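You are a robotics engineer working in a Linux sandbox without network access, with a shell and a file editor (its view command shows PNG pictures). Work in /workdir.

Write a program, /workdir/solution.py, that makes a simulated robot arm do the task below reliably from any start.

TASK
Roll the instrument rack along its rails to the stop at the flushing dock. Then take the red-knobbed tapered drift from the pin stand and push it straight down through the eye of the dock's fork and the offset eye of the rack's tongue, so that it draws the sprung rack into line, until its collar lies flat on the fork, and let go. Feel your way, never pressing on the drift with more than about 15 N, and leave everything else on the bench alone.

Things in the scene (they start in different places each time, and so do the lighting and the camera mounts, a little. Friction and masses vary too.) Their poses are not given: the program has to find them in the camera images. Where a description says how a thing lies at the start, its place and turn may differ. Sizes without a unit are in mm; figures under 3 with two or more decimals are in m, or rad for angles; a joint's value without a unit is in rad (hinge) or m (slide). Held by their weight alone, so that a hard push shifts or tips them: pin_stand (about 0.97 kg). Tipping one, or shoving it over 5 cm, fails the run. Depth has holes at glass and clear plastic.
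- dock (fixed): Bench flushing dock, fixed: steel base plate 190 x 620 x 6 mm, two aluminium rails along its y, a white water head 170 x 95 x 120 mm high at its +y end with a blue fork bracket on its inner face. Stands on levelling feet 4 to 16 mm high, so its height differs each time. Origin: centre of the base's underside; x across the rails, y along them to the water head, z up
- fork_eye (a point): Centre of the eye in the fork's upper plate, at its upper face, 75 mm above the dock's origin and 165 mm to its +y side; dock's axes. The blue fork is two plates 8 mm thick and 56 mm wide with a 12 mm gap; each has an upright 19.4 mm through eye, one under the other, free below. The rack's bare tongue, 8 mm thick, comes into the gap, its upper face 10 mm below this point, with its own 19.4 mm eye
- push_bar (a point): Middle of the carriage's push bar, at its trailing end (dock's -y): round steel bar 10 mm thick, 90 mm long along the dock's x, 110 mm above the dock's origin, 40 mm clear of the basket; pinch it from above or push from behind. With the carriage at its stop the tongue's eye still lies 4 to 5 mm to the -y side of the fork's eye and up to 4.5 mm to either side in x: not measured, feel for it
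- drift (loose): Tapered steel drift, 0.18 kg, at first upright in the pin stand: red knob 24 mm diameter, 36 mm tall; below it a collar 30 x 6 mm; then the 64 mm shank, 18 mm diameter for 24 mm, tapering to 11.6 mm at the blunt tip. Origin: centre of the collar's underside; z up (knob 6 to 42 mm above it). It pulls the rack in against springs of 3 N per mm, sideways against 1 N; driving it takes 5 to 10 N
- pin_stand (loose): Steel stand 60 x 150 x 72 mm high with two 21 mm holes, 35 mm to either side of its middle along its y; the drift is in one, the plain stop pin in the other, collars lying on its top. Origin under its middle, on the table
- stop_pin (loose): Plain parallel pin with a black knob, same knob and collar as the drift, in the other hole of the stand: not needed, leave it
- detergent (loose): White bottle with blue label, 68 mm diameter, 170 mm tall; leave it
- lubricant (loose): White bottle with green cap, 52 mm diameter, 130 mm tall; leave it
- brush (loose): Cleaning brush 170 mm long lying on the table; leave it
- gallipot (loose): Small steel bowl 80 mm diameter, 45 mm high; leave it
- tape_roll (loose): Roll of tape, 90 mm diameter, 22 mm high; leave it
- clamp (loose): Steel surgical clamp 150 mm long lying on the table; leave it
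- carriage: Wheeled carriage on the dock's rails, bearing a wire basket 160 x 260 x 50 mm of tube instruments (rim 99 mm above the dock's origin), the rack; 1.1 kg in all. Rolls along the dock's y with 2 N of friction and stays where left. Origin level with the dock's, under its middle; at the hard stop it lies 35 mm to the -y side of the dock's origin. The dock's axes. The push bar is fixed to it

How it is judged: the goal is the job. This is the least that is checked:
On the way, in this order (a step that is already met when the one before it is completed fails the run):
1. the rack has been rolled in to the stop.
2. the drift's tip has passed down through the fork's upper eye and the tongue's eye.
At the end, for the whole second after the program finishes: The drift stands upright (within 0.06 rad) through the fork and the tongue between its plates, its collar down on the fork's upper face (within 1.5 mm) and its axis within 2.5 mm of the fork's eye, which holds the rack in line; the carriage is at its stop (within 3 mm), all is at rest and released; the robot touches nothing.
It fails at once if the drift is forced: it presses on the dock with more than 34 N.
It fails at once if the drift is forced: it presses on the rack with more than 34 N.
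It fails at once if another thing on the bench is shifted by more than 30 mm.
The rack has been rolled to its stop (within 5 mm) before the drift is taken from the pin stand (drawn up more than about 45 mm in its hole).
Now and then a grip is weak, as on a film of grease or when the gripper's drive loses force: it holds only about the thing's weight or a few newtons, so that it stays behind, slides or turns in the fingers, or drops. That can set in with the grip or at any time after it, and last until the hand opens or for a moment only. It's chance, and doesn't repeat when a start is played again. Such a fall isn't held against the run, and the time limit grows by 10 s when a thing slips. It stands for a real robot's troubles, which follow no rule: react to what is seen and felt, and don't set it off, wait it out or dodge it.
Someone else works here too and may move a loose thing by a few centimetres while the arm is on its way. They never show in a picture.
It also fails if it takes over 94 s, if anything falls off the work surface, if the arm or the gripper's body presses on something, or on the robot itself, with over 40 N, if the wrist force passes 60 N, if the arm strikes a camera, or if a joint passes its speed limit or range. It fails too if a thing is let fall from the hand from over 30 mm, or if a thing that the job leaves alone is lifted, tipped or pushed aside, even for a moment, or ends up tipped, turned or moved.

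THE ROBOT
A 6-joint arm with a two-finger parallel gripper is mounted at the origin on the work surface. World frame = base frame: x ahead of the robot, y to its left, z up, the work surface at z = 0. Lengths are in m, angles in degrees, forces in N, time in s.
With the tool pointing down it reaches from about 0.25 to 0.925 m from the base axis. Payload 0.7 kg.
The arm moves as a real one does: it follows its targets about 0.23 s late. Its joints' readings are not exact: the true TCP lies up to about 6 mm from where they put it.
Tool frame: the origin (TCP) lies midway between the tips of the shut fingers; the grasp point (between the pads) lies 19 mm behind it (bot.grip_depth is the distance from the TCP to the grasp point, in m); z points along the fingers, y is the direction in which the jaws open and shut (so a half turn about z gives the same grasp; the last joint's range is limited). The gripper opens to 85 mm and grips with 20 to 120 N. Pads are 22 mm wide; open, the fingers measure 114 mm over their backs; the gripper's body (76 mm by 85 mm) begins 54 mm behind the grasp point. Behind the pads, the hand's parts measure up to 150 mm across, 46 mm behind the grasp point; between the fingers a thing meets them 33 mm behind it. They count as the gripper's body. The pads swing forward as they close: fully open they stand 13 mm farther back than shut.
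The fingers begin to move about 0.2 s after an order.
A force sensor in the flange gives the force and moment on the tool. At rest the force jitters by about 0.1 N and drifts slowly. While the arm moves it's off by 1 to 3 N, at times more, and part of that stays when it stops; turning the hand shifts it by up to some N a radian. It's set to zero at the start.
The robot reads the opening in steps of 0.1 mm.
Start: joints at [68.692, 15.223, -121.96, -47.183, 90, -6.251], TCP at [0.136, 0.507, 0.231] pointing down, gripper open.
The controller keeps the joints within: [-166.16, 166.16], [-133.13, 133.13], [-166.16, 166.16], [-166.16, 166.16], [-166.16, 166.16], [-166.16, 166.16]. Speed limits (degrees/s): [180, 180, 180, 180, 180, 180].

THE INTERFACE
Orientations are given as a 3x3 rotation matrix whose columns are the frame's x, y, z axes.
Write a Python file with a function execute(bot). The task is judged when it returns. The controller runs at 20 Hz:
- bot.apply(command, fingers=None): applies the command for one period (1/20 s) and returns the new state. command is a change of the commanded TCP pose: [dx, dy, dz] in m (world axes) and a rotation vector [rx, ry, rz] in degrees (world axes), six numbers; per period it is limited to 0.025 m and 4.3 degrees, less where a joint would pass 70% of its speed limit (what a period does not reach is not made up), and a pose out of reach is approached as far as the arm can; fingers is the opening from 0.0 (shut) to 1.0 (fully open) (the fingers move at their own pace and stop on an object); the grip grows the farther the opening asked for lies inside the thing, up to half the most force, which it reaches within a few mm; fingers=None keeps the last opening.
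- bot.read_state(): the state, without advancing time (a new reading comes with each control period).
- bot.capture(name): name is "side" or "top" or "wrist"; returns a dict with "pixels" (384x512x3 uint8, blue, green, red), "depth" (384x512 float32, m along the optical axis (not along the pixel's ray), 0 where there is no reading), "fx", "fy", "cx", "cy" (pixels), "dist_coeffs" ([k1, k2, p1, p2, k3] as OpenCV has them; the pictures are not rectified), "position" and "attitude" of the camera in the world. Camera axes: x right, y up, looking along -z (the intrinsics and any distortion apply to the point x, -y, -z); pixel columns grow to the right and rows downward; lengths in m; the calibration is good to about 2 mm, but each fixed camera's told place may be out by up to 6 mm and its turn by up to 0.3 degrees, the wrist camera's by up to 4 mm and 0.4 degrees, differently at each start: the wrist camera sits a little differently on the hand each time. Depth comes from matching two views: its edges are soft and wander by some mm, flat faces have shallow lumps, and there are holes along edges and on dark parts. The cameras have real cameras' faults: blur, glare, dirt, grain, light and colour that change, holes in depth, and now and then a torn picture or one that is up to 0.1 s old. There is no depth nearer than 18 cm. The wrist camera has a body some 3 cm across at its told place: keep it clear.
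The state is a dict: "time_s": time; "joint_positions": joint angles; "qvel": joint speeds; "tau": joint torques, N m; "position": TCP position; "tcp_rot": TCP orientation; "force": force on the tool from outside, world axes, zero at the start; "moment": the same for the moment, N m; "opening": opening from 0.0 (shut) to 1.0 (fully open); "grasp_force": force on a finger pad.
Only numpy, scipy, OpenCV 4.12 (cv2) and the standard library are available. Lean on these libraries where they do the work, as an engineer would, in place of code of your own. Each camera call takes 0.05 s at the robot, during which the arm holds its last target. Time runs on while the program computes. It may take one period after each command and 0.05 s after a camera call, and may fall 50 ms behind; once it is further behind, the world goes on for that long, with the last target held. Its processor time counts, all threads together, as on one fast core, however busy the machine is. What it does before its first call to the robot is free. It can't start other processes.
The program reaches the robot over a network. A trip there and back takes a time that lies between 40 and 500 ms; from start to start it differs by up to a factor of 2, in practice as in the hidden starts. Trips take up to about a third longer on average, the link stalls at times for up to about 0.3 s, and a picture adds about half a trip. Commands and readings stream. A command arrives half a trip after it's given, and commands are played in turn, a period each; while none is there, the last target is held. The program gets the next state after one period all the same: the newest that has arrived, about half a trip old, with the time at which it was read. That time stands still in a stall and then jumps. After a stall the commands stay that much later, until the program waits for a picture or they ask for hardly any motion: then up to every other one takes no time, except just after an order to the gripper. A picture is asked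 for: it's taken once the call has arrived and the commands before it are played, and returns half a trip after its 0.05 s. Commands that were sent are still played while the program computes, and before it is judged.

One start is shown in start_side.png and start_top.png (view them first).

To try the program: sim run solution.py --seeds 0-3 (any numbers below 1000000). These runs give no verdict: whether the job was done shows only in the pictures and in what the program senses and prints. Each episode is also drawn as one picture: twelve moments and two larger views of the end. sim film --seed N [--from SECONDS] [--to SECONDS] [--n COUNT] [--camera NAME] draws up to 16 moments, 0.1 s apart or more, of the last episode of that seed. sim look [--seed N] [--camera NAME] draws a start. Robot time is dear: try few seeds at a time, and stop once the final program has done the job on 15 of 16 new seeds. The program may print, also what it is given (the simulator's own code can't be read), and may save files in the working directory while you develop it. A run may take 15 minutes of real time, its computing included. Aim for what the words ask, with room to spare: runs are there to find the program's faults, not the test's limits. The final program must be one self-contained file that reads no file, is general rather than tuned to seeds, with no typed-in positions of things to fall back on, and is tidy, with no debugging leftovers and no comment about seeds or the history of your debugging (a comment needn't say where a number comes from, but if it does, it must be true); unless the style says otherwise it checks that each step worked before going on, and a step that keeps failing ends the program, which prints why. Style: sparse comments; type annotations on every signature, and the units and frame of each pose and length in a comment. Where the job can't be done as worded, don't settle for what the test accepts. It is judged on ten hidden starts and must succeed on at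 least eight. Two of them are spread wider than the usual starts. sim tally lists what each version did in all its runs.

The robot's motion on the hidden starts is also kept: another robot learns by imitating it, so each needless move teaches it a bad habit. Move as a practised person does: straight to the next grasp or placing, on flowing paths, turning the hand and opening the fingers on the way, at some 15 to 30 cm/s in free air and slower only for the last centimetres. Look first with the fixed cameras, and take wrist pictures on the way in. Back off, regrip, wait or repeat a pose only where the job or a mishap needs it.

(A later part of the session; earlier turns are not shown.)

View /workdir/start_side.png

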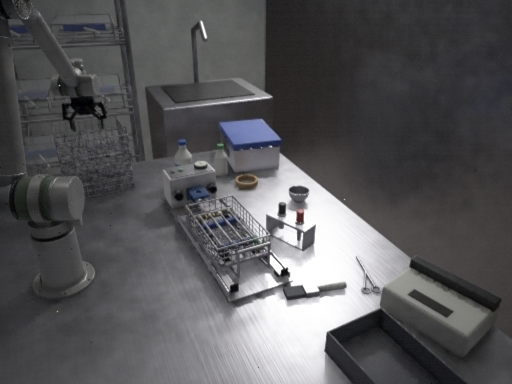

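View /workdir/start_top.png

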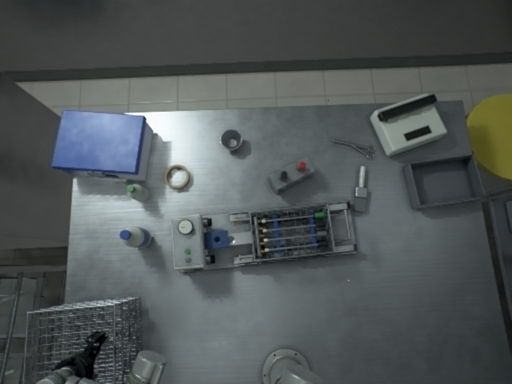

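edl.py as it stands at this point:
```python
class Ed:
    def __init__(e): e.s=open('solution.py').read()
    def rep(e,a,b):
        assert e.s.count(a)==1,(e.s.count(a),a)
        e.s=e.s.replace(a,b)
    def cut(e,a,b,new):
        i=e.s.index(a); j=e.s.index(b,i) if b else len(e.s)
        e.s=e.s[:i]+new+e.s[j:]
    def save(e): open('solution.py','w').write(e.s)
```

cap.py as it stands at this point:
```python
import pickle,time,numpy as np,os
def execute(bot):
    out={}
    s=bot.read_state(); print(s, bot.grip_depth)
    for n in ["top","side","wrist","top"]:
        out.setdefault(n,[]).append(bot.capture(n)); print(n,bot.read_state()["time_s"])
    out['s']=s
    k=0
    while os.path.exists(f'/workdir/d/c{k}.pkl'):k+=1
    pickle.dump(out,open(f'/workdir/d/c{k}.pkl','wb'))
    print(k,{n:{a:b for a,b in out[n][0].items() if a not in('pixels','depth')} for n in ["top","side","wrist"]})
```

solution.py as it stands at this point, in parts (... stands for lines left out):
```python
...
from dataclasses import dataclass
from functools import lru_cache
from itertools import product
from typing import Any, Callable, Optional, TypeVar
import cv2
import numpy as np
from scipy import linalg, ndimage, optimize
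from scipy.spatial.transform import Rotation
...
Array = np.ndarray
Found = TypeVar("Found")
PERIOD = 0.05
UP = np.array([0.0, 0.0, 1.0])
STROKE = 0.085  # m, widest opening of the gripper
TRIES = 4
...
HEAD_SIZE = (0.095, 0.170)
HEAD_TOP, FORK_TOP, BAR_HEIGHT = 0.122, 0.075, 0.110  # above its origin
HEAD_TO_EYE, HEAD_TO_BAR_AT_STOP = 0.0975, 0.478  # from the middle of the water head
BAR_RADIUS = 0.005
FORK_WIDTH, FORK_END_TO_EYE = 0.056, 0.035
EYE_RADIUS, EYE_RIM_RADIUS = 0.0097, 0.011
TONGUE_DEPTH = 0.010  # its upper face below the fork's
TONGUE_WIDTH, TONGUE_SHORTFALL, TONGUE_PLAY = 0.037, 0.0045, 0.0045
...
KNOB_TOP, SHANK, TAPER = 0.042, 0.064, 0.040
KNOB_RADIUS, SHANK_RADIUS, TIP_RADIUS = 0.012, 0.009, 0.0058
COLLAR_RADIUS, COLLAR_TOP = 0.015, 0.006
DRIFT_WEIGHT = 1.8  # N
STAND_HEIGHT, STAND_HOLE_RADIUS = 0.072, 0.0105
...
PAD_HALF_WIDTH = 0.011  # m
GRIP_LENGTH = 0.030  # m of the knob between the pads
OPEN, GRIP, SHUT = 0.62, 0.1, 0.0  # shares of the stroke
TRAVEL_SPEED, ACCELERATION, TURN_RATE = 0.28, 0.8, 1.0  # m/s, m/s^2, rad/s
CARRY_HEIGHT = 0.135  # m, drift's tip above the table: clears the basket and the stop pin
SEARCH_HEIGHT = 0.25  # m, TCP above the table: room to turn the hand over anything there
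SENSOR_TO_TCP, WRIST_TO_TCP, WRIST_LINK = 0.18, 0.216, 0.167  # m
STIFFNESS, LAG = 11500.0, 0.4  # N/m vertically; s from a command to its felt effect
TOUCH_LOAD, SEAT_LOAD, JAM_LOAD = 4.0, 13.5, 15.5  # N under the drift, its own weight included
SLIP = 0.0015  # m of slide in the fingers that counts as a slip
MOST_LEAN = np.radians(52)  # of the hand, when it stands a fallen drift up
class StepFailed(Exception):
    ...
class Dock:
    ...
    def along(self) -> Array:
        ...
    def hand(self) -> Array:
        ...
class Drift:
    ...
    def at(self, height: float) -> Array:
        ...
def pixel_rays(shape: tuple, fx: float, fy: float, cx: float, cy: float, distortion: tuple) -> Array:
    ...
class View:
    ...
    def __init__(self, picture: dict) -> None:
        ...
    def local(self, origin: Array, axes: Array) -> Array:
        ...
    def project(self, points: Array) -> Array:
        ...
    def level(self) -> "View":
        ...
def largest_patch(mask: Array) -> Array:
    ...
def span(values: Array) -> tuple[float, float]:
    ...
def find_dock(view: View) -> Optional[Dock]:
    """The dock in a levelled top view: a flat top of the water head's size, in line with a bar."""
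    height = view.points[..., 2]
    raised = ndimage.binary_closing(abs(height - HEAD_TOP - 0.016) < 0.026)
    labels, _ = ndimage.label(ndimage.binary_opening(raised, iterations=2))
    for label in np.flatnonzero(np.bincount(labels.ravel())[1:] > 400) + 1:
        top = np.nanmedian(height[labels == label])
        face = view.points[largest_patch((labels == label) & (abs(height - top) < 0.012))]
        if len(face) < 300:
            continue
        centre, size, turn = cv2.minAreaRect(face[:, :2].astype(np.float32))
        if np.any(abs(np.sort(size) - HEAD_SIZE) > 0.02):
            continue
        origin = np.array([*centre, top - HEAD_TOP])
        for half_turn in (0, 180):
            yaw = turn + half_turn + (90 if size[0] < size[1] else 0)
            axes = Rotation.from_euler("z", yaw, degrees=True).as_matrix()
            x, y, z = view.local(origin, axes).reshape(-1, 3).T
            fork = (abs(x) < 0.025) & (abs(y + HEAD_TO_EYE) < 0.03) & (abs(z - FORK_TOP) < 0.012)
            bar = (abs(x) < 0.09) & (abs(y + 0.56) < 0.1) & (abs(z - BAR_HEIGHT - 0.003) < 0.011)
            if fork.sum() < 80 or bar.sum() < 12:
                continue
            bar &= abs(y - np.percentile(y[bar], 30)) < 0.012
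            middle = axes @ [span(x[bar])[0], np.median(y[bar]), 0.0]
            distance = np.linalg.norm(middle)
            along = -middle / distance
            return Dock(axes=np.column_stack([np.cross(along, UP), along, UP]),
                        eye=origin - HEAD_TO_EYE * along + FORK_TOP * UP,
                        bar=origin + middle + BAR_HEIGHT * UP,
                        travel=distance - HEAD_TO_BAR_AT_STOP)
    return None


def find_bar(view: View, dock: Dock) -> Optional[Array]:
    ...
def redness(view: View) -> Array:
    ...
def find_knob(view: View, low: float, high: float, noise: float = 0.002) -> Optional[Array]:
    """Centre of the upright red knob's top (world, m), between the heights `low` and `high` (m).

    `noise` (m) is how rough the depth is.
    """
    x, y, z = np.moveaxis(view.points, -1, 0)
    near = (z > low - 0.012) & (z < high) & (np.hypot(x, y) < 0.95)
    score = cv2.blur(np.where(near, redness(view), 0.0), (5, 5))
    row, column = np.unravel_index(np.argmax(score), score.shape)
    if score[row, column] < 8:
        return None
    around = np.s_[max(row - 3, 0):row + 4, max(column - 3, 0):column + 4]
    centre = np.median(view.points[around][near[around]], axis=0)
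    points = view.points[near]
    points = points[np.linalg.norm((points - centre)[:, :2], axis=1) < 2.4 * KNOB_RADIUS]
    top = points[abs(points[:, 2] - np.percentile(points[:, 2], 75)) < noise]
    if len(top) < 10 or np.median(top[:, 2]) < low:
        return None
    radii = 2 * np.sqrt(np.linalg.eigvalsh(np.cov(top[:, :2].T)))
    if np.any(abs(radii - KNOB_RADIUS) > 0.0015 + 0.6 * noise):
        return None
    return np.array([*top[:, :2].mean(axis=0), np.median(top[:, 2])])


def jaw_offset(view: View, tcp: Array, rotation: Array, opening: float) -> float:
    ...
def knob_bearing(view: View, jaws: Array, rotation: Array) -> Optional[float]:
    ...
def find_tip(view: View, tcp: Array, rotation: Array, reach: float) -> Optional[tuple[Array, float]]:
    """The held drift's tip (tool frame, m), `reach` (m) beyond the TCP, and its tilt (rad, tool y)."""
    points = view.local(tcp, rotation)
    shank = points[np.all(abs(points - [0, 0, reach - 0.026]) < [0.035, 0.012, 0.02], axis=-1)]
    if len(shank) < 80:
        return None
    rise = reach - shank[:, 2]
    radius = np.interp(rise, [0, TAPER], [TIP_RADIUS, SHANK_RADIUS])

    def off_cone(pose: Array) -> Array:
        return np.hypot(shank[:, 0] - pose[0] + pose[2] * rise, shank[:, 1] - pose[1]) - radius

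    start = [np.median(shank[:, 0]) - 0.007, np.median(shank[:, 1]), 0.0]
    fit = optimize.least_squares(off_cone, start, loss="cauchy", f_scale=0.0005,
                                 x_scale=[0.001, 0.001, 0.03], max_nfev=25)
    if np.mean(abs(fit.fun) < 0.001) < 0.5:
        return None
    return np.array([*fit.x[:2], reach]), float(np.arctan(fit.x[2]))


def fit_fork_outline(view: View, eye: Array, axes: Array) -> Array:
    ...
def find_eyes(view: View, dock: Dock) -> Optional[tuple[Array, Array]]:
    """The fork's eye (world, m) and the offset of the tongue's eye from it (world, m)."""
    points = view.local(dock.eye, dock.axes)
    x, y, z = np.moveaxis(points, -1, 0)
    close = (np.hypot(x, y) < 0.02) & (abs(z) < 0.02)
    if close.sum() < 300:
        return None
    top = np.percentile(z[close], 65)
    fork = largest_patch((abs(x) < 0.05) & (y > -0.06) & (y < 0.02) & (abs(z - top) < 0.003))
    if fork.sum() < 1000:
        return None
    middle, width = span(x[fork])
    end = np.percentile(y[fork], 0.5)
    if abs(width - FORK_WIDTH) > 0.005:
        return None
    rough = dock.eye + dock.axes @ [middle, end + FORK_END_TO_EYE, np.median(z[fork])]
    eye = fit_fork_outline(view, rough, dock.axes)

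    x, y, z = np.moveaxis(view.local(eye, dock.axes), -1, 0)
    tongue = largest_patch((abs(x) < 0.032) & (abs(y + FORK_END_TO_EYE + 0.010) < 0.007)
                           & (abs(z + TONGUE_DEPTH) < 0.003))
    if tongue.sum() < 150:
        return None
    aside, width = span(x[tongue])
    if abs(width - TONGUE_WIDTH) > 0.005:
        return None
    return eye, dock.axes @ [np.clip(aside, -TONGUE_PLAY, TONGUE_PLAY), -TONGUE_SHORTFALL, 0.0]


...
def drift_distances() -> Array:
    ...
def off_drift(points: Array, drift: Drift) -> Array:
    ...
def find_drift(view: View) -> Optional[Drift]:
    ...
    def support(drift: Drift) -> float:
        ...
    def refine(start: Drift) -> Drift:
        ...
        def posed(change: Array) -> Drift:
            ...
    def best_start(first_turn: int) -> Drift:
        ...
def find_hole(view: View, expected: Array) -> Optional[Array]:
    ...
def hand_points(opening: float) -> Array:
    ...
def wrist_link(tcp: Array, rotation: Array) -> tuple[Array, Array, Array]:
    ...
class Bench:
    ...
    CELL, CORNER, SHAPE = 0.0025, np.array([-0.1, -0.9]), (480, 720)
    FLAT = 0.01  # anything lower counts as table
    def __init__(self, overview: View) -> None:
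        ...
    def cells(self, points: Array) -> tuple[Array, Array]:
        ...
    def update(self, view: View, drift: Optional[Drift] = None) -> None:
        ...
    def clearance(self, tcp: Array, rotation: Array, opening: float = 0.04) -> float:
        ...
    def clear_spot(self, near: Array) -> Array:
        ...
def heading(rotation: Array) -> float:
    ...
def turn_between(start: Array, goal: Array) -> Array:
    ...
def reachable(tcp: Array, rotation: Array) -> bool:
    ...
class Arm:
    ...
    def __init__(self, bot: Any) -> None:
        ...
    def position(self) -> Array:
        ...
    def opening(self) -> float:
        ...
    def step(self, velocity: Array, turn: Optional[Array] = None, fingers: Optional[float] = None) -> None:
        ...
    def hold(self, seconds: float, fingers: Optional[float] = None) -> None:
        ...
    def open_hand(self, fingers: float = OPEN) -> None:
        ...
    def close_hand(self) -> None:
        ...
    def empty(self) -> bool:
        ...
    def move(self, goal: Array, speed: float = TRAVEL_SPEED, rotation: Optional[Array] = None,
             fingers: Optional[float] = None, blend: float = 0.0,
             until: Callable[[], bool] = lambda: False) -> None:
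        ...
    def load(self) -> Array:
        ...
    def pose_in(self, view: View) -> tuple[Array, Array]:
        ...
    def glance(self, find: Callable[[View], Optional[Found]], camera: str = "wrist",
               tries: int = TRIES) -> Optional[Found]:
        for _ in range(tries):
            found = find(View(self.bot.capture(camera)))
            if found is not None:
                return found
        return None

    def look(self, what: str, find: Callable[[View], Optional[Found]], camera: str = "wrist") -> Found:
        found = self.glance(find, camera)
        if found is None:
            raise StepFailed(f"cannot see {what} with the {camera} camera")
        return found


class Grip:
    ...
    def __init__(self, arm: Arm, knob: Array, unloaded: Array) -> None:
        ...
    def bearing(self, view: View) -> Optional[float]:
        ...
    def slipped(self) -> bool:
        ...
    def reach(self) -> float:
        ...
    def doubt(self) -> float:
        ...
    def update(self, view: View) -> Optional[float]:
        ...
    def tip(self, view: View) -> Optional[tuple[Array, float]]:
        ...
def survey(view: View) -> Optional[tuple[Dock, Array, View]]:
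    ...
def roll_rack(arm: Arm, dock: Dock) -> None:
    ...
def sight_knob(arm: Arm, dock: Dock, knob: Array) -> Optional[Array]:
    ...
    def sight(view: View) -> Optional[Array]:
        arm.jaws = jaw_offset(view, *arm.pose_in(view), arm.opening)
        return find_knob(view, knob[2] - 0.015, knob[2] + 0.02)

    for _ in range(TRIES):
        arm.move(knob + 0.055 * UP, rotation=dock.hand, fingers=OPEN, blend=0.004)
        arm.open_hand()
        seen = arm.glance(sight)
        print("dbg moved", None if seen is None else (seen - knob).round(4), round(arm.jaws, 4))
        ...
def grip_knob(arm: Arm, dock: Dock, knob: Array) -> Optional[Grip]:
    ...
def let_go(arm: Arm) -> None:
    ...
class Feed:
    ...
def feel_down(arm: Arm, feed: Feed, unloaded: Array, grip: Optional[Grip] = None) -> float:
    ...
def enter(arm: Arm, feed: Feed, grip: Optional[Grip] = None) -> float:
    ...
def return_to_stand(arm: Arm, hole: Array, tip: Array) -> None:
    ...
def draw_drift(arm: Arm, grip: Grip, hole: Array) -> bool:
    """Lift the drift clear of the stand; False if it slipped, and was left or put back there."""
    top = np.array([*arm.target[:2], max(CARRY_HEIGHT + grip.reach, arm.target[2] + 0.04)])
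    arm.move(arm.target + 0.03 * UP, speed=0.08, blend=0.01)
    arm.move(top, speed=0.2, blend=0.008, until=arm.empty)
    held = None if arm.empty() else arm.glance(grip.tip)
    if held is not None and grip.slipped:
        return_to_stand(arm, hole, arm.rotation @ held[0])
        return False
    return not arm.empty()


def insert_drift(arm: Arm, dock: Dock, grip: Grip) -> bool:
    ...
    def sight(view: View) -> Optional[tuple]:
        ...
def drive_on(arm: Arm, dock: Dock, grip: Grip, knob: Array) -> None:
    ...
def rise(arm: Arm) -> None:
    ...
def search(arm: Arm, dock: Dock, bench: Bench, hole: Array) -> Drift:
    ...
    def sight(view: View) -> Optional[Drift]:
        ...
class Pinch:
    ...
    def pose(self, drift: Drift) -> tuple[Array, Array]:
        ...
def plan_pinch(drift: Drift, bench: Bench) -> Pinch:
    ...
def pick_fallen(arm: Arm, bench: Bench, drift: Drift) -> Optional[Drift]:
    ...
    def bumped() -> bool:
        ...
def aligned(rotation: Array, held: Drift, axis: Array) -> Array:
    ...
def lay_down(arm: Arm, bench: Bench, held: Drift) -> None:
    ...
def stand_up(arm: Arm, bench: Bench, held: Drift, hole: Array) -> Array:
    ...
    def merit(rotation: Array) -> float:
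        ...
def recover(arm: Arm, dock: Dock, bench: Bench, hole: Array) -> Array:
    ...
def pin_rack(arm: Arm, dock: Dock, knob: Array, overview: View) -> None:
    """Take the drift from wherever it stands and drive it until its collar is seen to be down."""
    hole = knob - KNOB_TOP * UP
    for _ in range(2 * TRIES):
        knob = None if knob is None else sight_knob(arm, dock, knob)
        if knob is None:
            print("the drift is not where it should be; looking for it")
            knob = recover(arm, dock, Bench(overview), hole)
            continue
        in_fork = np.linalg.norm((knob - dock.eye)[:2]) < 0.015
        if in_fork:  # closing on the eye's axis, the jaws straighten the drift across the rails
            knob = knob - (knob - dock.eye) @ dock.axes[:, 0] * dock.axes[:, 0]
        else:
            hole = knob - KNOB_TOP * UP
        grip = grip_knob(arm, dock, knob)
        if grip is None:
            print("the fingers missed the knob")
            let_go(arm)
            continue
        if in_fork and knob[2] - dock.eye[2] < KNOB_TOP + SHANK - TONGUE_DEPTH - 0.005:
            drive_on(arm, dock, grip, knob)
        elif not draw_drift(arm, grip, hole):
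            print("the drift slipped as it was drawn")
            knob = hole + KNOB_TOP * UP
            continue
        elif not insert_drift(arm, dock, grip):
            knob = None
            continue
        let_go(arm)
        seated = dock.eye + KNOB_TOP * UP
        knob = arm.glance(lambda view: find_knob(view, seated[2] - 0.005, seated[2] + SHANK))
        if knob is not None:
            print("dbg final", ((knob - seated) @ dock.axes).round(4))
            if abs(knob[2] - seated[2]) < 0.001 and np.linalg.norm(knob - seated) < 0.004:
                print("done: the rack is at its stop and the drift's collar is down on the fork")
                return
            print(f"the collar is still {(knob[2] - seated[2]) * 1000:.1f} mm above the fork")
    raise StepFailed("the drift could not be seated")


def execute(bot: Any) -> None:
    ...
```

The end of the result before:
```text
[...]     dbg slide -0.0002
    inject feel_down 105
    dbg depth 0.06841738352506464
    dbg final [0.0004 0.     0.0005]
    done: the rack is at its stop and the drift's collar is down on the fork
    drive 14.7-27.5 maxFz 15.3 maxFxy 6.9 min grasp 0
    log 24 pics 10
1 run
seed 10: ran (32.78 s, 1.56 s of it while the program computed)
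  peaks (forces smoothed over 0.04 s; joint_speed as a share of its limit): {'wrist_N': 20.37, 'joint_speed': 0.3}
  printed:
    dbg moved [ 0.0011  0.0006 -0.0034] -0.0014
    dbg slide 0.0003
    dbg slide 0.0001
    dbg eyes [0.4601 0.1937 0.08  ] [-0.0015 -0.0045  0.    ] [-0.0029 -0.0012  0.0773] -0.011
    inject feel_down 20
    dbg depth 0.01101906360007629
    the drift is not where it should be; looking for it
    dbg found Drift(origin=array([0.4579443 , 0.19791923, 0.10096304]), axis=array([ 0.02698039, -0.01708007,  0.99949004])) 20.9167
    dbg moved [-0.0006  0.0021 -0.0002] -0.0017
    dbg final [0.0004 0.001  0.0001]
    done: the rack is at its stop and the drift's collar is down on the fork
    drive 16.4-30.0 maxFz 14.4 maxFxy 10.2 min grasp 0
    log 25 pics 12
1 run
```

```bash
cd /workdir; python3 - <<'E'
from edl import Ed
e=Ed()
e.rep('''    def look(self''','''    def confirm(self, find: Callable[[View], Optional[Array]]) -> Optional[Array]:
        """A point (world, m) on which two wrist pictures agree; a single one may be old or torn."""
        last = self.glance(find)
        for _ in range(TRIES):
            point = None if last is None else self.glance(find)
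            if point is None or np.linalg.norm(point - last) < 0.0015:
                return point
            last = point
        return None

    def look(self''')
e.rep('seen = arm.glance(sight)\n        print("dbg moved"','seen = arm.confirm(sight)\n        print("dbg moved"')
e.rep('knob = arm.glance(lambda view: find_knob(view, seated','knob = arm.confirm(lambda view: find_knob(view, seated')
e.rep('if held is not None and grip.slipped:','if held is not None and grip.slipped and np.linalg.norm((arm.target - hole)[:2]) < 0.02:')
e.save()
import solution as S,pickle,numpy as np
np.set_printoptions(suppress=True,precision=3)
for k in range(8):
    d=pickle.load(open(f'd/c{k}.pkl','rb'))
    for n in ('top','side'):
        v=S.View(d[n][0]).level(); D=S.find_dock(v); print(k,n,D and (D.eye,D.bar,round(D.travel,3),D.along),S.find_knob(v,.102,.129,.007))
E
```

```text
0 top (array([0.523, 0.173, 0.08 ]), array([ 0.464, -0.247,  0.115]), np.float64(0.043), array([ 0.138,  0.99 , -0.   ])) [ 0.712 -0.012  0.113]
0 side None [ 0.707 -0.022  0.107]
1 top (array([0.476, 0.203, 0.09 ]), array([ 0.429, -0.214,  0.125]), np.float64(0.04), array([ 0.111,  0.994, -0.   ])) [ 0.71  -0.046  0.11 ]
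1 side None [ 0.713 -0.042  0.107]
2 top (array([0.424, 0.271, 0.081]), array([ 0.481, -0.169,  0.116]), np.float64(0.063), array([-0.129,  0.992, -0.   ])) [0.617 0.103 0.109]
2 side (array([0.425, 0.27 , 0.08 ]), array([ 0.483, -0.174,  0.115]), np.float64(0.067), array([-0.129,  0.992, -0.   ])) None
3 top (array([0.469, 0.177, 0.089]), array([ 0.418, -0.253,  0.124]), np.float64(0.053), array([ 0.118,  0.993, -0.   ])) [0.637 0.069 0.111]
3 side None [0.638 0.064 0.11 ]
4 top (array([0.503, 0.192, 0.091]), array([ 0.451, -0.237,  0.126]), np.float64(0.051), array([ 0.121,  0.993, -0.   ])) [0.672 0.099 0.11 ]
4 side (array([0.502, 0.194, 0.088]), array([ 0.452, -0.238,  0.123]), np.float64(0.054), array([ 0.114,  0.993, -0.   ])) None
5 top (array([0.478, 0.216, 0.089]), array([ 0.444, -0.226,  0.124]), np.float64(0.063), array([ 0.077,  0.997, -0.   ])) [0.678 0.076 0.111]
5 side None None
6 top (array([0.444, 0.186, 0.085]), array([ 0.43 , -0.231,  0.12 ]), np.float64(0.036), array([ 0.034,  0.999, -0.   ])) [0.605 0.119 0.113]
6 side None [0.607 0.12  0.107]
7 top (array([0.489, 0.211, 0.085]), array([ 0.458, -0.24 ,  0.12 ]), np.float64(0.072), array([ 0.068,  0.998, -0.   ])) [ 0.708 -0.076  0.109]
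7 side None [ 0.71  -0.079  0.108]
```

```bash
cd /workdir; python3 - <<'E'
import re,types,pickle,glob,numpy as np,collections
s=open('solution.py').read()
for a,b in [("        if np.any(abs(np.sort(size)","        size[0]<.15 or size[1]<.15 ; M['head'].append(np.sort(size)) if max(size)<.22 else 0\n"),
 ("            bar &= abs(y - np.perc","            M['forkbar'].append((fork.sum(),bar.sum()))\n"),
 ("    if np.any(abs(radii - KNOB_RADIUS)","    M['knob%g'%noise].append((*radii,len(top)))\n"),
 ("    if abs(width - FORK_WIDTH)","    M['forkw'].append((width,fork.sum(),close.sum()))\n"),
 ("    if abs(width - TONGUE_WIDTH)","    M['tongue'].append((width,tongue.sum(),*((eye-rough)@dock.axes)[:2]))\n"),
 ("    if np.mean(abs(fit.fun)","    M['tip'].append((np.mean(abs(fit.fun)<.001),len(shank)))\n")]:
    assert a in s; s=s.replace(a,b+a)
import sys; S=types.ModuleType('S'); sys.modules['S']=S; S.M=collections.defaultdict(list); exec(s,S.__dict__)
np.set_printoptions(suppress=True,precision=4)
for f in glob.glob('d/r*.pkl'):
    log,pics=pickle.load(open(f,'rb'))
    class B:
        def read_state(s): return pics[0][2]
        def capture(s,n): return pics[0][1]
    A=S.Arm(B()); dock,knob,ov=S.survey(S.View(pics[1][1]))
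    S.M['bar'].append((S.find_bar(S.View(pics[2][1]),dock)-dock.bar)@dock.axes)
    S.find_knob(S.View(pics[3][1]),knob[2]-.015,knob[2]+.02)
    for t,c,st in pics:
        if 'insert' in t and st['opening']>.2 and st['opening']<.3:
            v=S.View(c); r=S.find_eyes(v,dock); S.find_tip(v,*A.pose_in(v),.0773); S.M['eye'].append((r[0]-dock.eye)@dock.axes)
for k,v in S.M.items(): print(k,len(v),np.min(v,0),np.median(v,0),np.max(v,0))
E
cp solution.py v3.py; sed -i '/print("dbg/d' solution.py; cat solution.py
```

```text
head 26 [0.0909 0.1622] [0.0933 0.1659] [0.0958 0.1692]
forkbar 26 [203  32] [216.  39.] [236  61]
knob0.007 26 [ 0.008   0.0107 21.    ] [ 0.0098  0.012  29.    ] [ 0.0111  0.0144 37.    ]
bar 26 [-0.     -0.0056 -0.0075] [ 0.     -0.0001 -0.0035] [ 0.      0.0061 -0.0019]
knob0.002 26 [  0.0105   0.0107 842.    ] [  0.0107   0.0109 928.    ] [   0.0109    0.0112 1036.    ]
forkw 20 [   0.0543 3279.     1755.    ] [   0.0545 3738.5    1845.5   ] [   0.055 4485.    1934.   ]
tongue 20 [  0.0364 653.      -0.0008  -0.0002] [  0.0378 742.5     -0.0002   0.0002] [  0.0389 765.       0.0005   0.0005]
tip 20 [  0.9625 384.    ] [  0.9781 424.    ] [  0.9896 446.    ]
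eye 20 [-0.0057  0.0012 -0.0061] [-0.0023  0.0085 -0.0038] [ 0.0063  0.014  -0.002 ]
"""Roll the rack to its stop, then pin it to the dock's fork with the tapered drift.

Lengths are in m, forces in N, times in s, angles in rad. Points and rotations are in the
world (robot base) frame unless a comment names the dock's axes or the tool frame.
"""
from dataclasses import dataclass
from functools import lru_cache
from itertools import product
from typing import Any, Callable, Optional, TypeVar

import cv2
import numpy as np
from scipy import linalg, ndimage, optimize
from scipy.spatial.transform import Rotation

cv2.setNumThreads(1)

Array = np.ndarray
Found = TypeVar("Found")

PERIOD = 0.05
UP = np.array([0.0, 0.0, 1.0])
STROKE = 0.085  # m, widest opening of the gripper
TRIES = 4

# Dock: m, along its own axes
HEAD_SIZE = (0.095, 0.170)
HEAD_TOP, FORK_TOP, BAR_HEIGHT = 0.122, 0.075, 0.110  # above its origin
HEAD_TO_EYE, HEAD_TO_BAR_AT_STOP = 0.0975, 0.478  # from the middle of the water head
BAR_RADIUS = 0.005
FORK_WIDTH, FORK_END_TO_EYE = 0.056, 0.035
EYE_RADIUS, EYE_RIM_RADIUS = 0.0097, 0.011
TONGUE_DEPTH = 0.010  # its upper face below the fork's
TONGUE_WIDTH, TONGUE_SHORTFALL, TONGUE_PLAY = 0.037, 0.0045, 0.0045

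# Drift: m, along its axis
KNOB_TOP, SHANK, TAPER = 0.042, 0.064, 0.040
KNOB_RADIUS, SHANK_RADIUS, TIP_RADIUS = 0.012, 0.009, 0.0058
COLLAR_RADIUS, COLLAR_TOP = 0.015, 0.006
DRIFT_WEIGHT = 1.8  # N
STAND_HEIGHT, STAND_HOLE_RADIUS = 0.072, 0.0105

# Hand and arm
PAD_HALF_WIDTH = 0.011  # m
GRIP_LENGTH = 0.030  # m of the knob between the pads
OPEN, GRIP, SHUT = 0.62, 0.1, 0.0  # shares of the stroke
TRAVEL_SPEED, ACCELERATION, TURN_RATE = 0.28, 0.8, 1.0  # m/s, m/s^2, rad/s
CARRY_HEIGHT = 0.135  # m, drift's tip above the table: clears the basket and the stop pin
SEARCH_HEIGHT = 0.25  # m, TCP above the table: room to turn the hand over anything there
SENSOR_TO_TCP, WRIST_TO_TCP, WRIST_LINK = 0.18, 0.216, 0.167  # m
STIFFNESS, LAG = 11500.0, 0.4  # N/m vertically; s from a command to its felt effect
TOUCH_LOAD, SEAT_LOAD, JAM_LOAD = 4.0, 13.5, 15.5  # N under the drift, its own weight included
SLIP = 0.0015  # m of slide in the fingers that counts as a slip
MOST_LEAN = np.radians(52)  # of the hand, when it stands a fallen drift up


class StepFailed(Exception):
    """A step of the job did not work."""


@dataclass
class Dock:
    axes: Array  # columns: the dock's x, y, z in the world
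    eye: Array  # centre of the fork's eye, world, m
    bar: Array  # middle of the push bar at the start, world, m
    travel: float  # m the carriage has to roll

    @property
    def along(self) -> Array:
        return self.axes[:, 1]

    @property
    def hand(self) -> Array:
        """Tool rotation in the world: down, jaws across the rails, camera towards the head."""
        return np.column_stack([self.along, self.axes[:, 0], -UP])


@dataclass
class Drift:
    origin: Array  # centre of the collar's underside, world, m
    axis: Array  # unit vector from tip to knob, world

    def at(self, height: float) -> Array:
        """The point (world, m) on its axis `height` (m) above the collar's underside."""
        return self.origin + height * self.axis


# ---------------------------------------------------------------- seeing


@lru_cache(maxsize=None)
def pixel_rays(shape: tuple, fx: float, fy: float, cx: float, cy: float, distortion: tuple) -> Array:
    """Each pixel's ray at unit depth, camera frame."""
    matrix = np.array([[fx, 0, cx], [0, fy, cy], [0, 0, 1]])
    x, y = cv2.initInverseRectificationMap(
        matrix, np.array(distortion), np.eye(3), np.eye(3), shape[::-1], cv2.CV_32FC1)
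    return np.dstack([x, -y, -np.ones_like(x)])


class View:
    """A picture with its depth as world points (m, NaN where there is no reading)."""

    def __init__(self, picture: dict) -> None:
        self.colour = picture["pixels"].astype(np.float32)
        self.position = np.asarray(picture["position"])
        self.attitude = np.asarray(picture["attitude"])
        self.lens = tuple(picture[key] for key in ("fx", "fy", "cx", "cy"))
        self.distortion = tuple(picture["dist_coeffs"])
        depth = np.where(picture["depth"] > 0, picture["depth"], np.nan)
        self.depth = depth
        self.rays = pixel_rays(depth.shape, *self.lens, self.distortion)
        self.points = (self.rays * depth[..., None]) @ self.attitude.T + self.position

    def local(self, origin: Array, axes: Array) -> Array:
        """The points (m) in the frame with this world origin and these axes."""
        return (self.points - origin) @ axes

    def project(self, points: Array) -> Array:
        """Pixel (column, row) of world points (m)."""
        fx, fy, cx, cy = self.lens
        matrix = np.array([[fx, 0, cx], [0, fy, cy], [0, 0, 1]])
        seen = (np.atleast_2d(points) - self.position) @ self.attitude * [1, -1, -1]
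        pixels, _ = cv2.projectPoints(seen, np.zeros(3), np.zeros(3), matrix, np.array(self.distortion))
        return pixels.reshape(-1, 2)

    def level(self) -> "View":
        """Take the camera's error in height and tilt out of the points, going by the table."""
        points = self.points[::3, ::3].reshape(-1, 3)
        points = points[np.hypot(points[:, 0], points[:, 1]) < 0.9]
        design = np.column_stack([points[:, :2], np.ones(len(points))])
        plane = np.zeros(3)
        for band in (0.02, 0.01, 0.004):
            flat = abs(points[:, 2] - design @ plane) < band
            plane = np.linalg.lstsq(design[flat], points[flat, 2], rcond=None)[0]
        self.points[..., 2] -= self.points[..., :2] @ plane[:2] + plane[2]
        return self


def largest_patch(mask: Array) -> Array:
    labels, count = ndimage.label(ndimage.binary_opening(ndimage.binary_closing(mask)))
    if count == 0:
        return np.zeros_like(mask)
    return mask & (labels == 1 + np.argmax(np.bincount(labels.ravel())[1:]))


def span(values: Array) -> tuple[float, float]:
    """Middle and extent of evenly spread values."""
    low, high = np.percentile(values, [2, 98])
    return (low + high) / 2, (high - low) / 0.96


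def find_dock(view: View) -> Optional[Dock]:
    """The dock in a levelled top view: a flat top of the water head's size, in line with a bar."""
    height = view.points[..., 2]
    raised = ndimage.binary_closing(abs(height - HEAD_TOP - 0.016) < 0.026)
    labels, _ = ndimage.label(ndimage.binary_opening(raised, iterations=2))
    for label in np.flatnonzero(np.bincount(labels.ravel())[1:] > 400) + 1:
        top = np.nanmedian(height[labels == label])
        face = view.points[largest_patch((labels == label) & (abs(height - top) < 0.012))]
        if len(face) < 300:
            continue
        centre, size, turn = cv2.minAreaRect(face[:, :2].astype(np.float32))
        if np.any(abs(np.sort(size) - HEAD_SIZE) > 0.02):
            continue
        origin = np.array([*centre, top - HEAD_TOP])
        for half_turn in (0, 180):
            yaw = turn + half_turn + (90 if size[0] < size[1] else 0)
            axes = Rotation.from_euler("z", yaw, degrees=True).as_matrix()
            x, y, z = view.local(origin, axes).reshape(-1, 3).T
            fork = (abs(x) < 0.025) & (abs(y + HEAD_TO_EYE) < 0.03) & (abs(z - FORK_TOP) < 0.012)
            bar = (abs(x) < 0.09) & (abs(y + 0.56) < 0.1) & (abs(z - BAR_HEIGHT - 0.003) < 0.011)
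            if fork.sum() < 80 or bar.sum() < 12:
                continue
            bar &= abs(y - np.percentile(y[bar], 30)) < 0.012
            middle = axes @ [span(x[bar])[0], np.median(y[bar]), 0.0]
            distance = np.linalg.norm(middle)
            along = -middle / distance
            return Dock(axes=np.column_stack([np.cross(along, UP), along, UP]),
                        eye=origin - HEAD_TO_EYE * along + FORK_TOP * UP,
                        bar=origin + middle + BAR_HEIGHT * UP,
                        travel=distance - HEAD_TO_BAR_AT_STOP)
    return None


def find_bar(view: View, dock: Dock) -> Optional[Array]:
    """Middle of the push bar (world, m) in a wrist view."""
    points = view.local(dock.bar, dock.axes)
    points = points[np.all(abs(points) < [0.025, 0.022, 0.02], axis=-1)]
    if len(points) < 60:
        return None
    top = np.percentile(points[:, 2], 90)
    crest = points[points[:, 2] > top - 0.002]
    return dock.bar + dock.axes @ [0.0, np.median(crest[:, 1]), top - BAR_RADIUS]


def redness(view: View) -> Array:
    """In grey levels: near zero or below for grey, brass and orange things, 30 or more for the knob."""
    cast = np.median(view.colour[::8, ::8], axis=(0, 1)) + 1
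    blue, green, red = cv2.split(cv2.GaussianBlur(view.colour, (3, 3), 0) * (cast.mean() / cast))
    return red - green - abs(green - blue)


def find_knob(view: View, low: float, high: float, noise: float = 0.002) -> Optional[Array]:
    """Centre of the upright red knob's top (world, m), between the heights `low` and `high` (m).

    `noise` (m) is how rough the depth is.
    """
    x, y, z = np.moveaxis(view.points, -1, 0)
    near = (z > low - 0.012) & (z < high) & (np.hypot(x, y) < 0.95)
    score = cv2.blur(np.where(near, redness(view), 0.0), (5, 5))
    row, column = np.unravel_index(np.argmax(score), score.shape)
    if score[row, column] < 8:
        return None
    around = np.s_[max(row - 3, 0):row + 4, max(column - 3, 0):column + 4]
    centre = np.median(view.points[around][near[around]], axis=0)
    points = view.points[near]
    points = points[np.linalg.norm((points - centre)[:, :2], axis=1) < 2.4 * KNOB_RADIUS]
    top = points[abs(points[:, 2] - np.percentile(points[:, 2], 75)) < noise]
    if len(top) < 10 or np.median(top[:, 2]) < low:
        return None
    radii = 2 * np.sqrt(np.linalg.eigvalsh(np.cov(top[:, :2].T)))
    if np.any(abs(radii - KNOB_RADIUS) > 0.0015 + 0.6 * noise):
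        return None
    return np.array([*top[:, :2].mean(axis=0), np.median(top[:, 2])])


def jaw_offset(view: View, tcp: Array, rotation: Array, opening: float) -> float:
    """How far (m, tool y) the middle of the jaws appears from where the camera's mount puts it.

    The pads are too near for depth, so they show as holes either side of the gap.
    """
    ends = view.project(tcp + np.outer([-0.5, 0.5], rotation[:, 1]) * opening - 0.003 * rotation[:, 2])
    (left, right), row = ends[:, 0], int(ends[:, 1].mean())
    holes = np.isnan(view.points[row - 8:row + 9, :, 2]).mean(axis=0)
    rise = np.gradient(ndimage.gaussian_filter1d(holes, 2.0))
    columns, shifts = np.arange(len(rise)), np.arange(-14, 14, 0.25)
    score = np.interp(right + shifts, columns, rise) - np.interp(left + shifts, columns, rise)
    return float(shifts[np.argmax(score)] * opening / (right - left))


def knob_bearing(view: View, jaws: Array, rotation: Array) -> Optional[float]:
    """Slope (tool -x per tool z) of the line of sight to the far rim of the knob in the hand.

    `jaws` is the point between the pads' tips (world, m).
    """
    column, row = view.project(jaws)[0].astype(int)
    row -= 50
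    profile = ndimage.gaussian_filter1d(redness(view)[row:, column - 10:column + 11].mean(axis=1), 1.5)
    peak = np.argmax(profile)
    beyond = np.flatnonzero(profile[peak:] < 0.25 * profile[peak])
    if profile[peak] < 20 or len(beyond) == 0:
        return None
    rows = np.arange(max(peak + beyond[0] - 7, 0), min(peak + beyond[0] + 4, len(profile)))
    fall = np.maximum(-np.gradient(profile)[rows], 0) ** 3
    ray = fall @ view.rays[row + rows, column] @ view.attitude.T @ rotation
    return float(-ray[0] / ray[2])


def find_tip(view: View, tcp: Array, rotation: Array, reach: float) -> Optional[tuple[Array, float]]:
    """The held drift's tip (tool frame, m), `reach` (m) beyond the TCP, and its tilt (rad, tool y)."""
    points = view.local(tcp, rotation)
    shank = points[np.all(abs(points - [0, 0, reach - 0.026]) < [0.035, 0.012, 0.02], axis=-1)]
    if len(shank) < 80:
        return None
    rise = reach - shank[:, 2]
    radius = np.interp(rise, [0, TAPER], [TIP_RADIUS, SHANK_RADIUS])

    def off_cone(pose: Array) -> Array:
        return np.hypot(shank[:, 0] - pose[0] + pose[2] * rise, shank[:, 1] - pose[1]) - radius

    start = [np.median(shank[:, 0]) - 0.007, np.median(shank[:, 1]), 0.0]
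    fit = optimize.least_squares(off_cone, start, loss="cauchy", f_scale=0.0005,
                                 x_scale=[0.001, 0.001, 0.03], max_nfev=25)
    if np.mean(abs(fit.fun) < 0.001) < 0.5:
        return None
    return np.array([*fit.x[:2], reach]), float(np.arctan(fit.x[2]))


def fit_fork_outline(view: View, eye: Array, axes: Array) -> Array:
    """Move the eye (world, m) within the fork's face until rim and edges match the picture."""
    grain, half = 0.00025, 170  # m per pixel, and pixels, of the face seen square on
    corners = np.array([[-1, -1], [1, -1], [1, 1], [-1, 1]], np.float32)
    seen = view.project(eye + corners * half * grain @ axes[:, :2].T).astype(np.float32)
    warp = cv2.getPerspectiveTransform(seen, (corners + 1) * half)
    face = cv2.warpPerspective(view.colour, warp, (2 * half + 1,) * 2, flags=cv2.INTER_CUBIC)
    face = cv2.GaussianBlur(face, (0, 0), 1.5)
    slope = [cv2.Sobel(face, cv2.CV_32F, *order) for order in ((1, 0), (0, 1))]

    turn = np.linspace(0, 2 * np.pi, 48, endpoint=False)
    rim = np.column_stack([np.cos(turn), np.sin(turn)])
    sides = [(sign * FORK_WIDTH / 2, y, sign, 0) for sign in (-1, 1) for y in np.linspace(-0.025, 0.025, 20)]
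    end = [(x, -FORK_END_TO_EYE, 0, -1) for x in np.linspace(-0.025, 0.025, 30)]
    outline = np.vstack([np.hstack([EYE_RIM_RADIUS * rim, rim]), sides, end])  # x, y, normal
    search = 8
    score = np.zeros((2 * search + 1,) * 2)
    for x, y, normal_x, normal_y in outline:
        column, row = half + round(x / grain), half + round(y / grain)
        window = np.s_[row - search:row + search + 1, column - search:column + search + 1]
        score += np.sqrt(np.linalg.norm(normal_x * slope[0][window] + normal_y * slope[1][window], axis=-1))
    row, column = np.unravel_index(np.argmax(score), score.shape)
    return eye + axes[:, :2] @ [column - search, row - search] * grain


def find_eyes(view: View, dock: Dock) -> Optional[tuple[Array, Array]]:
    """The fork's eye (world, m) and the offset of the tongue's eye from it (world, m)."""
< truncated lines 315-773 >
...           return depth
        if asked > 0.035 and not checked:
            # From here on the taper is wedged, so the drift can slide no farther out of the hand.
            checked, slide = True, grip.slide
            if arm.glance(grip.update) is None or abs(grip.slide - slide) > SLIP:
                return depth
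            continue

        # Creeping, the motion still under way when the tip lands cannot add up to too much force.
        pace = (SEAT_LOAD + 1.0 - press) / (STIFFNESS * LAG)
        if clear > 0:
            pace = min(0.0025 * (JAM_LOAD - 1.0 - press), 0.02 if ledge == SHANK else 0.012, 0.003 + 5.0 * clear)
        pace = max(pace, 0.001)

        # The taper takes up the play in the eye, and the hand yields to what side load is left.
        play = EYE_RADIUS - np.interp(asked, [0, TAPER], [TIP_RADIUS, SHANK_RADIUS])
        line = (feed.hole - feed.tip + feed.slant * max(asked, 0.0)
                + feed.aim * play / max(np.linalg.norm(feed.aim), play))
        give += sideways * (1 - 0.7 / max(np.linalg.norm(sideways), 0.7)) * 0.0003 * PERIOD * arm.fresh
        arm.step((line + give - arm.target) * [1, 1, 0] * 0.5 / PERIOD - UP * pace * arm.fresh)


def enter(arm: Arm, feed: Feed, grip: Optional[Grip] = None) -> float:
    """Bring the tip over the hole and feel it in; the depth (m) it reached."""
    mouth = feed.hole + feed.aim - feed.tip
    arm.move(mouth + 0.018 * UP, speed=0.15, blend=0.004, until=arm.empty)
    arm.move(mouth + (0.0035 + feed.doubt) * UP, speed=0.06, blend=0.001, until=arm.empty)
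    return feel_down(arm, feed, arm.load(), grip)


def return_to_stand(arm: Arm, hole: Array, tip: Array) -> None:
    """Lower the drift most of the way into the stand and let it go; `tip` is from the TCP (world, m)."""
    for shift in 0.0045 * np.array([(0, 0, 0), (1, 0, 0), (-1, 0, 0), (0, 1, 0), (0, -1, 0)]):
        depth = enter(arm, Feed(hole + shift, tip, np.zeros(3), np.zeros(3), (0.0,), SHANK - 0.015, 0.003))
        if depth > 0.03 or arm.empty():
            arm.hold(0.3)
            let_go(arm)
            return
    raise StepFailed("the drift does not go back into the stand")


def draw_drift(arm: Arm, grip: Grip, hole: Array) -> bool:
    """Lift the drift clear of the stand; False if it slipped, and was left or put back there."""
    top = np.array([*arm.target[:2], max(CARRY_HEIGHT + grip.reach, arm.target[2] + 0.04)])
    arm.move(arm.target + 0.03 * UP, speed=0.08, blend=0.01)
    arm.move(top, speed=0.2, blend=0.008, until=arm.empty)
    held = None if arm.empty() else arm.glance(grip.tip)
    if held is not None and grip.slipped and np.linalg.norm((arm.target - hole)[:2]) < 0.02:
        return_to_stand(arm, hole, arm.rotation @ held[0])
        return False
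    return not arm.empty()


def insert_drift(arm: Arm, dock: Dock, grip: Grip) -> bool:
    """Carry the drift to the fork and drive it in between the eyes' centres; False if it fell."""
    def sight(view: View) -> Optional[tuple]:
        eyes, held = find_eyes(view, dock), grip.tip(view)
        return None if eyes is None or held is None else (*eyes, *held)

    share = 0.5
    for _ in range(TRIES):
        arm.move(dock.eye - 0.045 * dock.along + (0.042 + grip.reach) * UP, until=arm.empty)
        arm.hold(0.25)
        seen = None if arm.empty() else arm.glance(sight)
        if seen is None:
            arm.hold(0.2)
            if arm.empty():
                return False
            continue
        dock.eye, offset, tip, tilt = seen
        slant = arm.rotation @ [np.sin(tilt), 0.0, np.cos(tilt)] * [1, 1, 0]
        if np.linalg.norm(slant) > 0.05:
            print("the drift has turned in the fingers; bringing it upright")
            arm.move(arm.target, rotation=Rotation.from_rotvec(np.cross(UP, slant)).as_matrix() @ arm.rotation)
            continue
        depth = enter(arm, Feed(dock.eye, arm.rotation @ tip, share * offset, slant,
                                (0.0, TONGUE_DEPTH), SHANK + 0.014, grip.doubt), grip)
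        if depth > TONGUE_DEPTH + 0.008:
            return True
        if arm.empty():
            return False
        on_tongue = depth > TONGUE_DEPTH / 2
        print(f"the tip stranded on the {'tongue' if on_tongue else 'fork'}; aiming again")
        share += 0.25 if on_tongue else -0.25
        arm.move(arm.target + 0.045 * UP, speed=0.12, blend=0.01)
    raise StepFailed("the drift's tip does not find the eyes")


def drive_on(arm: Arm, dock: Dock, grip: Grip, knob: Array) -> None:
    """Straighten a drift that the tongue has tipped, its knob at `knob` (world, m), and drive it home."""
    pivot = dock.eye - TONGUE_DEPTH * UP
    turn = Rotation.align_vectors([UP], [knob - pivot])[0].as_matrix()
    arm.move(pivot + turn @ (arm.target - pivot), speed=0.02, rotation=turn @ arm.rotation)
    arm.hold(0.2)
    tip = (dock.eye - arm.target) * [1, 1, 0] - grip.reach * UP
    feel_down(arm, Feed(dock.eye, tip, np.zeros(3), np.zeros(3), (), SHANK + 0.014, 0.0015), grip.unloaded)


# ---------------------------------------------------------------- after a fall


def rise(arm: Arm) -> None:
    arm.move(np.array([*arm.target[:2], max(arm.target[2], SEARCH_HEIGHT)]), speed=0.2, blend=0.02)


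def search(arm: Arm, dock: Dock, bench: Bench, hole: Array) -> Drift:
    """Look for the drift from above: here first, then over the places it may have rolled to."""
    def sight(view: View) -> Optional[Drift]:
        drift = find_drift(view)
        bench.update(view, drift)
        return drift

    across = dock.axes[:, 0]
    rise(arm)
    for place in (arm.target, hole - 0.08 * dock.along, dock.eye - 0.1 * across - 0.1 * dock.along,
                  dock.eye + 0.15 * across + 0.05 * dock.along, dock.eye - 0.35 * dock.along):
        arm.move(np.array([*place[:2], SEARCH_HEIGHT]), rotation=dock.hand, fingers=OPEN)
        arm.hold(0.4, OPEN)
        drift = arm.glance(sight, tries=2)
        if drift is not None:
            return drift
    raise StepFailed("the fallen drift is nowhere to be seen")


@dataclass
class Pinch:
    height: float  # m along the drift from its collar's underside
    opening: float  # m between the pads on the way down
    pointing: Array  # along the fingers, world
    side: int  # which way round the hand is

    def pose(self, drift: Drift) -> tuple[Array, Array]:
        """TCP (world, m) and rotation."""
        jaws = self.side * np.cross(self.pointing, drift.axis)
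        jaws /= np.linalg.norm(jaws)
        rotation = np.column_stack([np.cross(jaws, self.pointing), jaws, self.pointing])
        return drift.at(self.height) + 0.007 * self.pointing, rotation


def plan_pinch(drift: Drift, bench: Bench) -> Pinch:
    """The free pinch whose fingers lie most nearly along the drift."""
    angles = [(lean, turn) for lean in (0, 12, 24, 34, 42) for turn in range(0, 360, 10 if lean else 360)]
    best, least = None, np.inf
    for pointing in Rotation.from_euler("yz", angles, degrees=True).apply(-UP):
        skew = np.arccos(np.clip(-pointing @ drift.axis, -1, 1))
        places = [(0.025, 0.042), (0.025, 0.033), (0.036, 0.033)] if skew > 0.1 else []
        places += [(-0.016, 0.027), (-0.03, 0.026)] if skew > 1.3 else []
        for (height, opening), side in product(places, (-1, 1)):
            pinch = Pinch(height, opening, pointing, side)
            tcp, rotation = pinch.pose(drift)
            # Beyond MOST_LEAN the drift has to be laid down again, and an upright hand is best for that.
            cost = (skew if skew < MOST_LEAN else 3 + pointing[2]) + abs(rotation[2, 1]) - 10 * opening
            if cost < least and reachable(tcp, rotation):
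                room = bench.clearance(tcp, rotation, opening)
                cost += 400 * max(0.001 - room, 0.0)
                if cost < least and room > -0.003:
                    best, least = pinch, cost
    if best is None:
        raise StepFailed("the fallen drift lies where the hand cannot grip it")
    return best


def pick_fallen(arm: Arm, bench: Bench, drift: Drift) -> Optional[Drift]:
    """Pinch the fallen drift and lift it; how it then lies in the tool frame (m)."""
    pinch = plan_pinch(drift, bench)
    fingers = pinch.opening / STROKE
    tcp, rotation = pinch.pose(drift)
    lookout = tcp + 0.1 * UP - 0.06 * pinch.pointing * [1, 1, 0]
    lookout += max(0.02 - bench.clearance(lookout, rotation), 0.0) * UP
    arm.move(np.array([*lookout[:2], SEARCH_HEIGHT]), rotation=rotation, fingers=fingers, blend=0.02)
    arm.move(lookout, speed=0.2, rotation=rotation)
    arm.open_hand(fingers)
    arm.hold(0.3)
    # Seen with the hand turned as it will grip, the camera's mounting error cancels later on.
    seen = arm.glance(find_drift, tries=2)
    if seen is None or np.linalg.norm(seen.origin - drift.origin) > 0.015 or seen.axis @ drift.axis < 0.97:
        return None
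    tcp, rotation = pinch.pose(seen)
    tcp = tcp - arm.jaws * rotation[:, 1]
    arm.move(tcp + 0.08 * UP, speed=0.15, rotation=rotation, blend=0.004)
    unloaded = arm.load()

    def bumped() -> bool:
        return arm.load()[2] - unloaded[2] > 5.0

    arm.move(tcp + 0.02 * UP, speed=0.06, rotation=rotation, until=bumped)
    arm.hold(0.2)
    arm.move(tcp, speed=0.008, until=bumped)
    if bumped():
        arm.velocity = np.zeros(3)
        arm.move(arm.position + 0.002 * UP)
    arm.close_hand()
    origin, axis = (seen.origin - arm.position) @ arm.rotation, seen.axis @ arm.rotation
    origin[1], axis[1] = arm.jaws, 0.0
    if arm.empty():
        arm.open_hand(fingers)
        return None
    arm.move(arm.target + 0.04 * UP, speed=0.06, blend=0.01)
    rise(arm)
    return None if arm.empty() else Drift(origin, axis / np.linalg.norm(axis))


def aligned(rotation: Array, held: Drift, axis: Array) -> Array:
    """The nearest hand rotation that lays the `held` drift (tool frame) along the world's `axis`."""
    return Rotation.align_vectors([axis], [rotation @ held.axis])[0].as_matrix() @ rotation


def lay_down(arm: Arm, bench: Bench, held: Drift) -> None:
    """Lay the `held` drift (tool frame) where there is room to grip it with a leaning hand."""
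    spot = bench.clear_spot(arm.target)
    flat = (arm.rotation @ held.axis) * [1, 1, 0]
    rotation = aligned(arm.rotation, held, flat / np.linalg.norm(flat) + 0.14 * UP)
    tcp = spot + (COLLAR_RADIUS + 0.008) * UP - rotation @ held.origin
    tcp += max(0.008 - bench.clearance(tcp, rotation), 0.0) * UP
    arm.move(np.array([*tcp[:2], SEARCH_HEIGHT]), rotation=rotation, blend=0.03, until=arm.empty)
    arm.move(tcp + 0.02 * UP, speed=0.2, rotation=rotation, blend=0.005, until=arm.empty)
    arm.move(tcp, speed=0.04, until=arm.empty)
    arm.hold(0.2)
    arm.open_hand()


def stand_up(arm: Arm, bench: Bench, held: Drift, hole: Array) -> Array:
    """Turn the `held` drift (tool frame) upright and put it in the stand; the hole (world, m)."""
    def merit(rotation: Array) -> float:
        tcp = hole + 0.015 * UP - rotation @ held.origin
        turn = np.linalg.norm(turn_between(arm.rotation, rotation))
        return reachable(tcp, rotation) + min(bench.clearance(tcp, rotation), 0.02) - 0.003 * turn

    upright = aligned(arm.rotation, held, UP)
    rotation = max((Rotation.from_euler("z", turn, degrees=True).as_matrix() @ upright
                    for turn in range(0, 360, 10)), key=merit)
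    tip = rotation @ held.at(-SHANK)
    # With the camera above the knob, the hole only shows from well behind it.
    back = (0.14 if rotation[2, 0] > 0 else 0.035) * rotation[:, 2] * [1, 1, 0] / np.hypot(*rotation[:2, 2])
    lookout = np.array([*hole[:2], CARRY_HEIGHT + 0.03]) - tip - back
    arm.move(lookout, speed=0.2, rotation=rotation, until=arm.empty)
    arm.hold(0.3)
    seen = arm.glance(lambda view: find_hole(view, hole), tries=2)
    hole = hole if seen is None else seen
    arm.move(np.array([*hole[:2], CARRY_HEIGHT - 0.01]) - tip, speed=0.15, blend=0.008, until=arm.empty)
    return_to_stand(arm, hole, tip)
    return hole


def recover(arm: Arm, dock: Dock, bench: Bench, hole: Array) -> Array:
    """Find the lost drift and get it upright again; the top of its knob (world, m)."""
    for _ in range(TRIES):
        drift = search(arm, dock, bench, hole)
        if drift.axis[2] > 0.98:
            return drift.at(KNOB_TOP)
        held = pick_fallen(arm, bench, drift)
        if held is None:
            continue
        if -held.axis[2] < np.cos(MOST_LEAN + 0.05):
            lay_down(arm, bench, held)
            continue
        hole = stand_up(arm, bench, held, hole)
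        arm.move(arm.target + 0.04 * UP, blend=0.01)
        return hole + KNOB_TOP * UP
    raise StepFailed("the fallen drift cannot be stood up again")


# ---------------------------------------------------------------- the whole


def pin_rack(arm: Arm, dock: Dock, knob: Array, overview: View) -> None:
    """Take the drift from wherever it stands and drive it until its collar is seen to be down."""
    hole = knob - KNOB_TOP * UP
    for _ in range(2 * TRIES):
        knob = None if knob is None else sight_knob(arm, dock, knob)
        if knob is None:
            print("the drift is not where it should be; looking for it")
            knob = recover(arm, dock, Bench(overview), hole)
            continue
        in_fork = np.linalg.norm((knob - dock.eye)[:2]) < 0.015
        if in_fork:  # closing on the eye's axis, the jaws straighten the drift across the rails
            knob = knob - (knob - dock.eye) @ dock.axes[:, 0] * dock.axes[:, 0]
        else:
            hole = knob - KNOB_TOP * UP
        grip = grip_knob(arm, dock, knob)
        if grip is None:
            print("the fingers missed the knob")
            let_go(arm)
            continue
        if in_fork and knob[2] - dock.eye[2] < KNOB_TOP + SHANK - TONGUE_DEPTH - 0.005:
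            drive_on(arm, dock, grip, knob)
        elif not draw_drift(arm, grip, hole):
            print("the drift slipped as it was drawn")
            knob = hole + KNOB_TOP * UP
            continue
        elif not insert_drift(arm, dock, grip):
            knob = None
            continue
        let_go(arm)
        seated = dock.eye + KNOB_TOP * UP
        knob = arm.confirm(lambda view: find_knob(view, seated[2] - 0.005, seated[2] + SHANK))
        if knob is not None:
            if abs(knob[2] - seated[2]) < 0.001 and np.linalg.norm(knob - seated) < 0.004:
                print("done: the rack is at its stop and the drift's collar is down on the fork")
                return
            print(f"the collar is still {(knob[2] - seated[2]) * 1000:.1f} mm above the fork")
    raise StepFailed("the drift could not be seated")


def execute(bot: Any) -> None:
    try:
        arm = Arm(bot)
        dock, knob, overview = arm.look("the dock and the red knob", survey, "top")
        roll_rack(arm, dock)
        pin_rack(arm, dock, knob, overview)
    except StepFailed as failure:
        print(f"stopped: {failure}")
```

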